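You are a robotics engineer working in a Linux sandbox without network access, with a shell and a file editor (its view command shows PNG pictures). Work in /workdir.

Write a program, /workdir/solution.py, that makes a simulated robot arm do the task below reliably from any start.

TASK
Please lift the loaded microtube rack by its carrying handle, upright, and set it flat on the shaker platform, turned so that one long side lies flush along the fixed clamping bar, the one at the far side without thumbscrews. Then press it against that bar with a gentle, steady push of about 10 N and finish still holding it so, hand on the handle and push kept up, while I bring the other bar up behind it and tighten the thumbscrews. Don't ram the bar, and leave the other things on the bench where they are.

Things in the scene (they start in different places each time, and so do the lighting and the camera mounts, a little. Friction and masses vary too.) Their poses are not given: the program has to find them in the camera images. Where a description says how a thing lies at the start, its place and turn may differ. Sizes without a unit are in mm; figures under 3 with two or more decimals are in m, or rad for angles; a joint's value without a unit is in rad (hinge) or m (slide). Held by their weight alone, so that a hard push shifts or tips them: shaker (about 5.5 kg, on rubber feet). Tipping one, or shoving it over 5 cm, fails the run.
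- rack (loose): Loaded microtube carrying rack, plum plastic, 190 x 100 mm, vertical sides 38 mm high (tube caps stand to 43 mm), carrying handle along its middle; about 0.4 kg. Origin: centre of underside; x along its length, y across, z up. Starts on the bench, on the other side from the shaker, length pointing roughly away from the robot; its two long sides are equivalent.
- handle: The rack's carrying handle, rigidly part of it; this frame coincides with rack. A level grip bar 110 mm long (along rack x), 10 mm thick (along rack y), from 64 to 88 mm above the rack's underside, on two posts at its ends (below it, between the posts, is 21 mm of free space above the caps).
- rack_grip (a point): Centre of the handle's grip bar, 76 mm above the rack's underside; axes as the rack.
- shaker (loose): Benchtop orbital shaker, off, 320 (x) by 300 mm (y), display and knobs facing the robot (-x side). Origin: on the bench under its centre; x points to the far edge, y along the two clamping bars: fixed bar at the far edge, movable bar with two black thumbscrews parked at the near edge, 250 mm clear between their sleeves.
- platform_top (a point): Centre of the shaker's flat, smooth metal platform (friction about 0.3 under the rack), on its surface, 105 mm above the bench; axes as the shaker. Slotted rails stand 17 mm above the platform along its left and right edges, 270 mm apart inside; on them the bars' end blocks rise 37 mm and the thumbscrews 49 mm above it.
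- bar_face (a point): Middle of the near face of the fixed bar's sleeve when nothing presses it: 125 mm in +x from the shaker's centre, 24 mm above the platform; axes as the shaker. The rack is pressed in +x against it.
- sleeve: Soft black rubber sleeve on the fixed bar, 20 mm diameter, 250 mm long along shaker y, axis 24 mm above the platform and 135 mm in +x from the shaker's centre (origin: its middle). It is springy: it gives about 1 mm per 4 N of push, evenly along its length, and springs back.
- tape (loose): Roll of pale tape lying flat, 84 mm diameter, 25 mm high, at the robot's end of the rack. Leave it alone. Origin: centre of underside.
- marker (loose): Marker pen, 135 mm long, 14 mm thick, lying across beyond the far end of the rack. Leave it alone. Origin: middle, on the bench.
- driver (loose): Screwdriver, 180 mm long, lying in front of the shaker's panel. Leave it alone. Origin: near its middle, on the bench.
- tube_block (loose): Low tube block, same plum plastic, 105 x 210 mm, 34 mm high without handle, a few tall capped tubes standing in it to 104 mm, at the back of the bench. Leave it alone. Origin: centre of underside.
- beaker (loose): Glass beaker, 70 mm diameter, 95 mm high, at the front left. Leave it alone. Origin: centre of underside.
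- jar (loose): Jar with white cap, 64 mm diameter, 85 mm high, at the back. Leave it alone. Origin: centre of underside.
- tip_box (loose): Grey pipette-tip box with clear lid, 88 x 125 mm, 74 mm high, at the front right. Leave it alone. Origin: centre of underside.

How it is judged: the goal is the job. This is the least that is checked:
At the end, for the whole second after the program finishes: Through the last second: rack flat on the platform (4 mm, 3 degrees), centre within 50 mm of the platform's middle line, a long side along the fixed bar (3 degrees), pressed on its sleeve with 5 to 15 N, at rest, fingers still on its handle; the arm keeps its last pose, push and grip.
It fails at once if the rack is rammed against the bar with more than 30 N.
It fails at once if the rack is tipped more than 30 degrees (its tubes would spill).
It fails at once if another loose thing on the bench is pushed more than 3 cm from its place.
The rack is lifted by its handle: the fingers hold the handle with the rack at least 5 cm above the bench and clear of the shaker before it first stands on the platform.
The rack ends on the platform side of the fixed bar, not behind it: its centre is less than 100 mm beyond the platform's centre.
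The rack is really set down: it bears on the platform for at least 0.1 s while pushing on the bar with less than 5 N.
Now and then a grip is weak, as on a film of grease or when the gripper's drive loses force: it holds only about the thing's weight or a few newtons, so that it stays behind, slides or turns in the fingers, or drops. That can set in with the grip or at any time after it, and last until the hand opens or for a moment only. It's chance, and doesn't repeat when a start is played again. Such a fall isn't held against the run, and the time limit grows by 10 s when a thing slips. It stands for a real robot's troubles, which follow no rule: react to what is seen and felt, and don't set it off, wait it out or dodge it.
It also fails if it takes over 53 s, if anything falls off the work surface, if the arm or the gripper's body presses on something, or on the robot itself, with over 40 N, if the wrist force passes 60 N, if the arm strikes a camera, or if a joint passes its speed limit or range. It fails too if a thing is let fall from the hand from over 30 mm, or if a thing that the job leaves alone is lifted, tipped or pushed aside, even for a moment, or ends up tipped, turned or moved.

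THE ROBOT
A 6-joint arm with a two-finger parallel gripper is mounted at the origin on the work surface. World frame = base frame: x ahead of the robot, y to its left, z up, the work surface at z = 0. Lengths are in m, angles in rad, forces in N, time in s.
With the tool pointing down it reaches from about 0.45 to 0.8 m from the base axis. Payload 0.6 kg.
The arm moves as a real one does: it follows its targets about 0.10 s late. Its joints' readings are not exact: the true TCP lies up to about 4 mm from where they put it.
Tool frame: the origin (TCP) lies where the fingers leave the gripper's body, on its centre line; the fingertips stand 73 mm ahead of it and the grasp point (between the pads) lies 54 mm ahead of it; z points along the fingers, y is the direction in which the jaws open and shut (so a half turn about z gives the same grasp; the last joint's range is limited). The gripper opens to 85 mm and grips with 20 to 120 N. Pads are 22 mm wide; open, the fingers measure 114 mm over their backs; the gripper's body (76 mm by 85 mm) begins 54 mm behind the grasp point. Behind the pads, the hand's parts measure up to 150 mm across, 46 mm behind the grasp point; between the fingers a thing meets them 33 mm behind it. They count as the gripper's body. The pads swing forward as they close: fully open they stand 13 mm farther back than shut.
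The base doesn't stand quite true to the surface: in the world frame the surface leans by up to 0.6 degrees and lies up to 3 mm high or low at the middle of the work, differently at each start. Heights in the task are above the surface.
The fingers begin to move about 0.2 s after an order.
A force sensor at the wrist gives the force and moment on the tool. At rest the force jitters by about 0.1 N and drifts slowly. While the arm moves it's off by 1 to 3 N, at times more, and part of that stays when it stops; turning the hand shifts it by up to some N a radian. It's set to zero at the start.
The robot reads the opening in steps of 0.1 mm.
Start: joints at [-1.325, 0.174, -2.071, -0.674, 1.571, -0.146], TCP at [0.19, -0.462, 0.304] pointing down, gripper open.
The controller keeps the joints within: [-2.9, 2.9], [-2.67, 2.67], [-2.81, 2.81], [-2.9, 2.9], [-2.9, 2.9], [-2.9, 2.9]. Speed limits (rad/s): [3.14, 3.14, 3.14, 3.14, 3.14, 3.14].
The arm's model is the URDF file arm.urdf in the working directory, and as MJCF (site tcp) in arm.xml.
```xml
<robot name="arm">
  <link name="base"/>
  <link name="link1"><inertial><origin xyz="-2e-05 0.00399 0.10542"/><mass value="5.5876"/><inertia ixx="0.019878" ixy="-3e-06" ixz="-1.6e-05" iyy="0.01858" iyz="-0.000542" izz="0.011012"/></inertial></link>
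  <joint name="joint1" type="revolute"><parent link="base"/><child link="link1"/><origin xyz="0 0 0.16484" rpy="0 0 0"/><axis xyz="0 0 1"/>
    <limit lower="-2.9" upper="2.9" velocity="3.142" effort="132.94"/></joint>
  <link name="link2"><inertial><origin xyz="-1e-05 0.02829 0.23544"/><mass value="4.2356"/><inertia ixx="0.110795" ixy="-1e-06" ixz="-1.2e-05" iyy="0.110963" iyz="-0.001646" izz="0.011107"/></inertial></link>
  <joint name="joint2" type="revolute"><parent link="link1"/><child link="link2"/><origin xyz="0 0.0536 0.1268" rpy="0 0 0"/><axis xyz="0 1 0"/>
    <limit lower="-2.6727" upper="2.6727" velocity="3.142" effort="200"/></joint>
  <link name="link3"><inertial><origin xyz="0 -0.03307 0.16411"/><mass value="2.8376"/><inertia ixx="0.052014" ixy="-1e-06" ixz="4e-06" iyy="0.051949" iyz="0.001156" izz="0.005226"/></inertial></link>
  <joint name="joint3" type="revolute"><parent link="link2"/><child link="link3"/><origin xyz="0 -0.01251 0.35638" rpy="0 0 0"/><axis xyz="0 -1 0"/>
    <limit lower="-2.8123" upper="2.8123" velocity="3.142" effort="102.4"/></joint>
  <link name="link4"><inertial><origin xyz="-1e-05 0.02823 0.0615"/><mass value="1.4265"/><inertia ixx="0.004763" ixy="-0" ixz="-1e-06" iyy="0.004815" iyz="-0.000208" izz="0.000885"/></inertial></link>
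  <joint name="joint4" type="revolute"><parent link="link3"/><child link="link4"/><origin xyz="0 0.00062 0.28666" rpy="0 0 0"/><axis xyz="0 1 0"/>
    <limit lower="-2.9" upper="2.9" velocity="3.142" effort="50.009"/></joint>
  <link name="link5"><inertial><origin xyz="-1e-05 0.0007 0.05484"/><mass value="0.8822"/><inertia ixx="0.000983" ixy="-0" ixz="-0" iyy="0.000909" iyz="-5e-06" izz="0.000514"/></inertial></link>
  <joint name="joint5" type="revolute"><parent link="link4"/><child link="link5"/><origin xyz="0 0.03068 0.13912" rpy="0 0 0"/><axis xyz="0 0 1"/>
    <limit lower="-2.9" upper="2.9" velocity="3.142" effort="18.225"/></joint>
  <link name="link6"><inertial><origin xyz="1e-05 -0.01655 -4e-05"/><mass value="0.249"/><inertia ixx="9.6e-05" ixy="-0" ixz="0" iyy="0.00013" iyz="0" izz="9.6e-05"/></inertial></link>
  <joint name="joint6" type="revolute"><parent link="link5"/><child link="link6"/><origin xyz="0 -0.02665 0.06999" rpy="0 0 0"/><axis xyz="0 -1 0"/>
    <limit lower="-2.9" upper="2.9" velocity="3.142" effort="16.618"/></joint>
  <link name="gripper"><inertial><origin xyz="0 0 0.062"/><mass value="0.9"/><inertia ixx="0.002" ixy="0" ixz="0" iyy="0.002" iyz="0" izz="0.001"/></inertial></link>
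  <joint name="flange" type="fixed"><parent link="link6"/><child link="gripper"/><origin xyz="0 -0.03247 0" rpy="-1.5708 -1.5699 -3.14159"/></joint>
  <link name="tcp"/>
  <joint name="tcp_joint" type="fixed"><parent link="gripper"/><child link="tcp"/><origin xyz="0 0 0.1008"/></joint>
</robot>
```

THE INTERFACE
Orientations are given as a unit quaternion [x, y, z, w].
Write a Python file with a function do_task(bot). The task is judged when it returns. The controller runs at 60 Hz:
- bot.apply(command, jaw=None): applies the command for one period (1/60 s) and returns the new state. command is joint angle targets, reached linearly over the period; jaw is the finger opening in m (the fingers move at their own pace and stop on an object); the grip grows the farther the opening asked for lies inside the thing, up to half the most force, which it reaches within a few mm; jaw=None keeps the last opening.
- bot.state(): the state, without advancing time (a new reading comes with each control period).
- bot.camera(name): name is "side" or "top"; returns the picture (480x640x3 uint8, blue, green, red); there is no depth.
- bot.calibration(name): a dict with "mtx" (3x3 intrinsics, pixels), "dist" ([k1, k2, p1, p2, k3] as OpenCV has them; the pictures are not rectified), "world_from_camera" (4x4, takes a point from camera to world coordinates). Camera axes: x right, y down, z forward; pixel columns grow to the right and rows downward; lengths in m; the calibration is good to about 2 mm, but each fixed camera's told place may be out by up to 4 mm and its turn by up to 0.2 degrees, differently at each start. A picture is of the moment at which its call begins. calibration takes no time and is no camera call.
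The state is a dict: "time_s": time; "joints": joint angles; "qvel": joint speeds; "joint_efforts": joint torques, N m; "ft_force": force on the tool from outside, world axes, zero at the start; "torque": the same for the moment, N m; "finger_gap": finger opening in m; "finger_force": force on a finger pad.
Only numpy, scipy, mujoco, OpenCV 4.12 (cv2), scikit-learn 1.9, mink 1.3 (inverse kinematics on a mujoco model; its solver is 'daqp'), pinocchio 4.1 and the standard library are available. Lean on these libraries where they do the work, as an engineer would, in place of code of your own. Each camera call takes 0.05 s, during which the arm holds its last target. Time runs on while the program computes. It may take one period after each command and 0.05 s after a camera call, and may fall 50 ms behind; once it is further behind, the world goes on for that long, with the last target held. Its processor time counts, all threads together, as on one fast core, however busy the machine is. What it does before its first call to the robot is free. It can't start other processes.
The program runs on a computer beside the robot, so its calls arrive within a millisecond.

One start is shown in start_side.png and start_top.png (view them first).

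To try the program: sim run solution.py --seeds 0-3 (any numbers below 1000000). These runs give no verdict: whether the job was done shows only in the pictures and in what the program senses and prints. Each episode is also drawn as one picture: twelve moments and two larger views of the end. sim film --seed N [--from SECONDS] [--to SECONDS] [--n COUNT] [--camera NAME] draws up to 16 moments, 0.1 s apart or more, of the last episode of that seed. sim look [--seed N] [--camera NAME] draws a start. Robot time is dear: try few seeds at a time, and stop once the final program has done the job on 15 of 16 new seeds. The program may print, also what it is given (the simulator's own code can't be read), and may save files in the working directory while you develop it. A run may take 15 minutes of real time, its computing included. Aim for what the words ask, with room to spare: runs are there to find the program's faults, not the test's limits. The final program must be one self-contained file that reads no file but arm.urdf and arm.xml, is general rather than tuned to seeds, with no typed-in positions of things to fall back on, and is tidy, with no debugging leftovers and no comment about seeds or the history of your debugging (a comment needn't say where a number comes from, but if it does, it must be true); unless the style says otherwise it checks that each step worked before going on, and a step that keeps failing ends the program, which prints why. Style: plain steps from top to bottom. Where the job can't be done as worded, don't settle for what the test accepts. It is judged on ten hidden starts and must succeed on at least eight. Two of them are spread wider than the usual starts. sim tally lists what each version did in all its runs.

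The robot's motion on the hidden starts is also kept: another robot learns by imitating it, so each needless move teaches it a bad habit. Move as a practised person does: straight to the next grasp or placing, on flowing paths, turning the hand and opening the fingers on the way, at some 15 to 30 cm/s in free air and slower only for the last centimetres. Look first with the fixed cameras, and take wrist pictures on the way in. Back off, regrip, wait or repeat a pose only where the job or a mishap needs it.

View /workdir/start_side.png

View /workdir/start_top.png

```bash
cd /workdir; ls -la; cat arm.xml; sim --help; nproc
```

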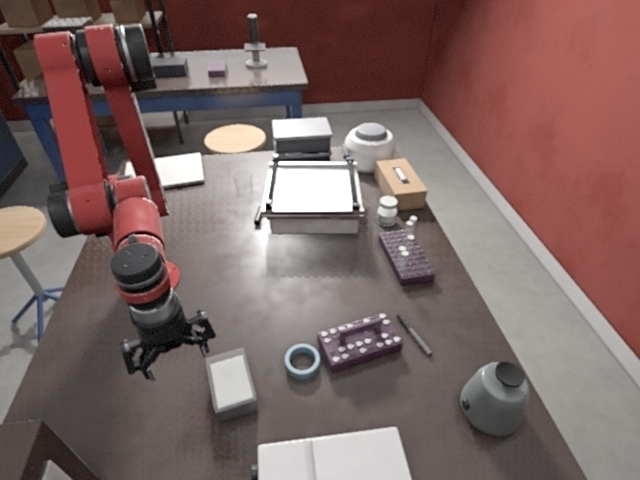

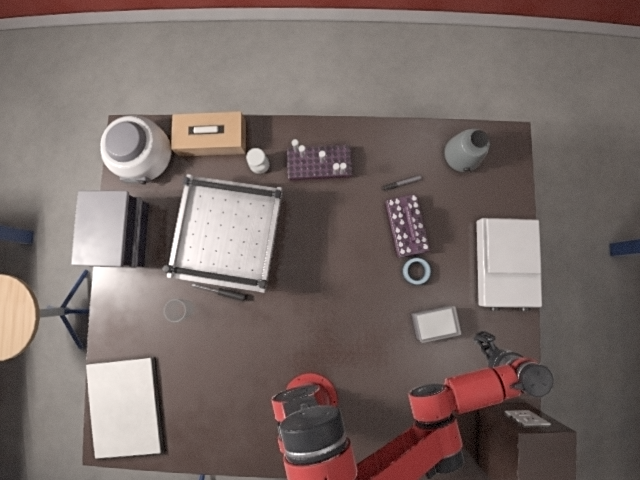

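```text
total 812
drwxr-xr-x  3 agent agent   4096 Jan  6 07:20 .
drwxr-xr-x 23 root  root    4096 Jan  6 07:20 ..
-rw-r--r--  1 agent agent   3061 Jan  1  1970 arm.urdf
-rw-r--r--  1 agent agent   2100 Jan  1  1970 arm.xml
drwxr-xr-x  2 agent agent   4096 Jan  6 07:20 pics
-rw-r--r--  1 agent agent 403187 Jan  1  1970 start_side.png
-rw-r--r--  1 agent agent 402855 Jan  1  1970 start_top.png
<mujoco model="arm">
  <compiler angle="radian" eulerseq="XYZ"/>
  <worldbody>
    <body name="link1" pos="0 0 0.16484" euler="0 0 0">
      <joint name="joint1" axis="0 0 1" range="-2.9 2.9" armature="1.93"/>
      <inertial pos="-2e-05 0.00399 0.10542" mass="5.5876" fullinertia="0.019878 0.01858 0.011012 -3e-06 -1.6e-05 -0.000542"/>
      <body name="link2" pos="0 0.0536 0.1268" euler="0 0 0">
        <joint name="joint2" axis="0 1 0" range="-2.6727 2.6727" armature="3.21"/>
        <inertial pos="-1e-05 0.02829 0.23544" mass="4.2356" fullinertia="0.110795 0.110963 0.011107 -1e-06 -1.2e-05 -0.001646"/>
        <body name="link3" pos="0 -0.01251 0.35638" euler="0 0 0">
          <joint name="joint3" axis="0 -1 0" range="-2.8123 2.8123" armature="1.12"/>
          <inertial pos="0 -0.03307 0.16411" mass="2.8376" fullinertia="0.052014 0.051949 0.005226 -1e-06 4e-06 0.001156"/>
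          <body name="link4" pos="0 0.00062 0.28666" euler="0 0 0">
            <joint name="joint4" axis="0 1 0" range="-2.9 2.9" armature="0.336"/>
            <inertial pos="-1e-05 0.02823 0.0615" mass="1.4265" fullinertia="0.004763 0.004815 0.000885 -0 -1e-06 -0.000208"/>
            <body name="link5" pos="0 0.03068 0.13912" euler="0 0 0">
              <joint name="joint5" axis="0 0 1" range="-2.9 2.9" armature="0.106"/>
              <inertial pos="-1e-05 0.0007 0.05484" mass="0.8822" fullinertia="0.000983 0.000909 0.000514 -0 -0 -5e-06"/>
              <body name="link6" pos="0 -0.02665 0.06999" euler="0 0 0">
                <joint name="joint6" axis="0 -1 0" range="-2.9 2.9" armature="0.0956"/>
                <inertial pos="1e-05 -0.01655 -4e-05" mass="0.249" fullinertia="9.6e-05 0.00013 9.6e-05 -0 0 0"/>
                <body name="gripper" pos="0 -0.03247 0" euler="-1.5708 -1.5699 -3.14159">
                  <inertial pos="0 0 0.062" mass="0.9" diaginertia="0.002 0.002 0.001"/>
                  <site name="tcp" pos="0 0 0.1008"/>
                </body>
              </body>
            </body>
          </body>
        </body>
      </body>
    </body>
  </worldbody>
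</mujoco>usage: sim [-h] {run,look,film,tally} ...

positional arguments:
  {run,look,film,tally}

options:
  -h, --help            show this help message and exit
4
```

```bash
cd /workdir; sim run --help; sim look --help; sim film --help; mkdir -p data; cat > grab.py <<'E'
import numpy as np, cv2, pickle, time, os, glob
def do_task(bot):
    d={}
    for n in ("side","top"):
        d[n]=bot.camera(n); d[n+"_cal"]=bot.calibration(n); d[n+"2"]=bot.camera(n)
    d["state"]=bot.state()
    k=len(glob.glob("data/*.pkl"))
    pickle.dump(d,open(f"data/{k:02d}_{time.time_ns()}.pkl","wb"))
    print(k,d["side_cal"],d["top_cal"],d["state"])
E
sim run grab.py --seeds 0; ls data pics
```

```text
usage: sim run [-h] [--seeds SEEDS] [--film] program

positional arguments:
  program

options:
  -h, --help     show this help message and exit
  --seeds SEEDS
  --film
usage: sim look [-h] [--seed SEED] [--camera CAMERA]

options:
  -h, --help       show this help message and exit
  --seed SEED
  --camera CAMERA
usage: sim film [-h] [--seed SEED] [--from START] [--to STOP] [--n N]
                [--camera CAMERA]

options:
  -h, --help       show this help message and exit
  --seed SEED
  --from START
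  --to STOP
  --n N
  --camera CAMERA
seed 0: ran (1.5 s)
  peaks (forces smoothed over 0.04 s; joint_speed as a share of its limit): {'wrist_N': 0.05, 'joint_speed': 0.0}
  printed:
    0 {'mtx': array([[403.04999503,   0.        , 315.26034477],
           [  0.        , 403.04999503, 239.54798275],
           [  0.        ,   0.        ,   1.        ]]), 'dist': array([-0.01447832,  0.        ,  0.        ,  0.        ,  0.        ]), 'world_from_camera': array([[ 0.99233998, -0.07423415,  0.09874542,  0.39742714],
           [-0.12334348, -0.64008164,  0.75834153, -0.90379422],
           [ 0.0069103 , -0.76471222, -0.6443349 ,  0.8362622 ],
           [ 0.        ,  0.        ,  0.        ,  1.        ]])} {'mtx': array([[379.85884339,   0.        , 320.67786198],
           [  0.        , 379.85884339, 238.55930643],
           [  0.        ,   0.        ,   1.        ]]), 'dist': array([-0.07173083,  0.        ,  0.        ,  0.        ,  0.        ]), 'world_from_camera': array([[-0.00591438, -0.99294674,  0.1184136 ,  0.37162315],
           [-0.99997664,  0.00627848,  0.00270197, -0.04528679],
           [-0.00342637, -0.11839486, -0.99296068,  1.23549519],
           [ 0.        ,  0.        ,  0.        ,  1.        ]])} {'time_s': 0.2, 'joints': array([-1.32530783,  0.17373469, -2.0801073 , -0.6684825 ,  1.57076881,
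           -0.14619041]), 'qvel': array([ 1.28569530e-04,  2.61663215e-04, -3.56795778e-05, -4.73415468e-04,
            5.02413226e-04,  5.44053281e-04]), 'joint_efforts': array([-6.98627674e-02, -2.42315170e+01,  1.58393161e+01, -4.65830181e+00,
            5.93545120e-03, -2.89437800e-02]), 'ft_force': array([-0.35110156, -0.06131562, -0.26016921]), 'torque': array([0.00441223, 0.01719625, 0.00130141]), 'finger_force': 0.0, 'finger_gap': 0.08544600000000001}
1 run
data:
00_1799220033995443109.pkl

pics:
```

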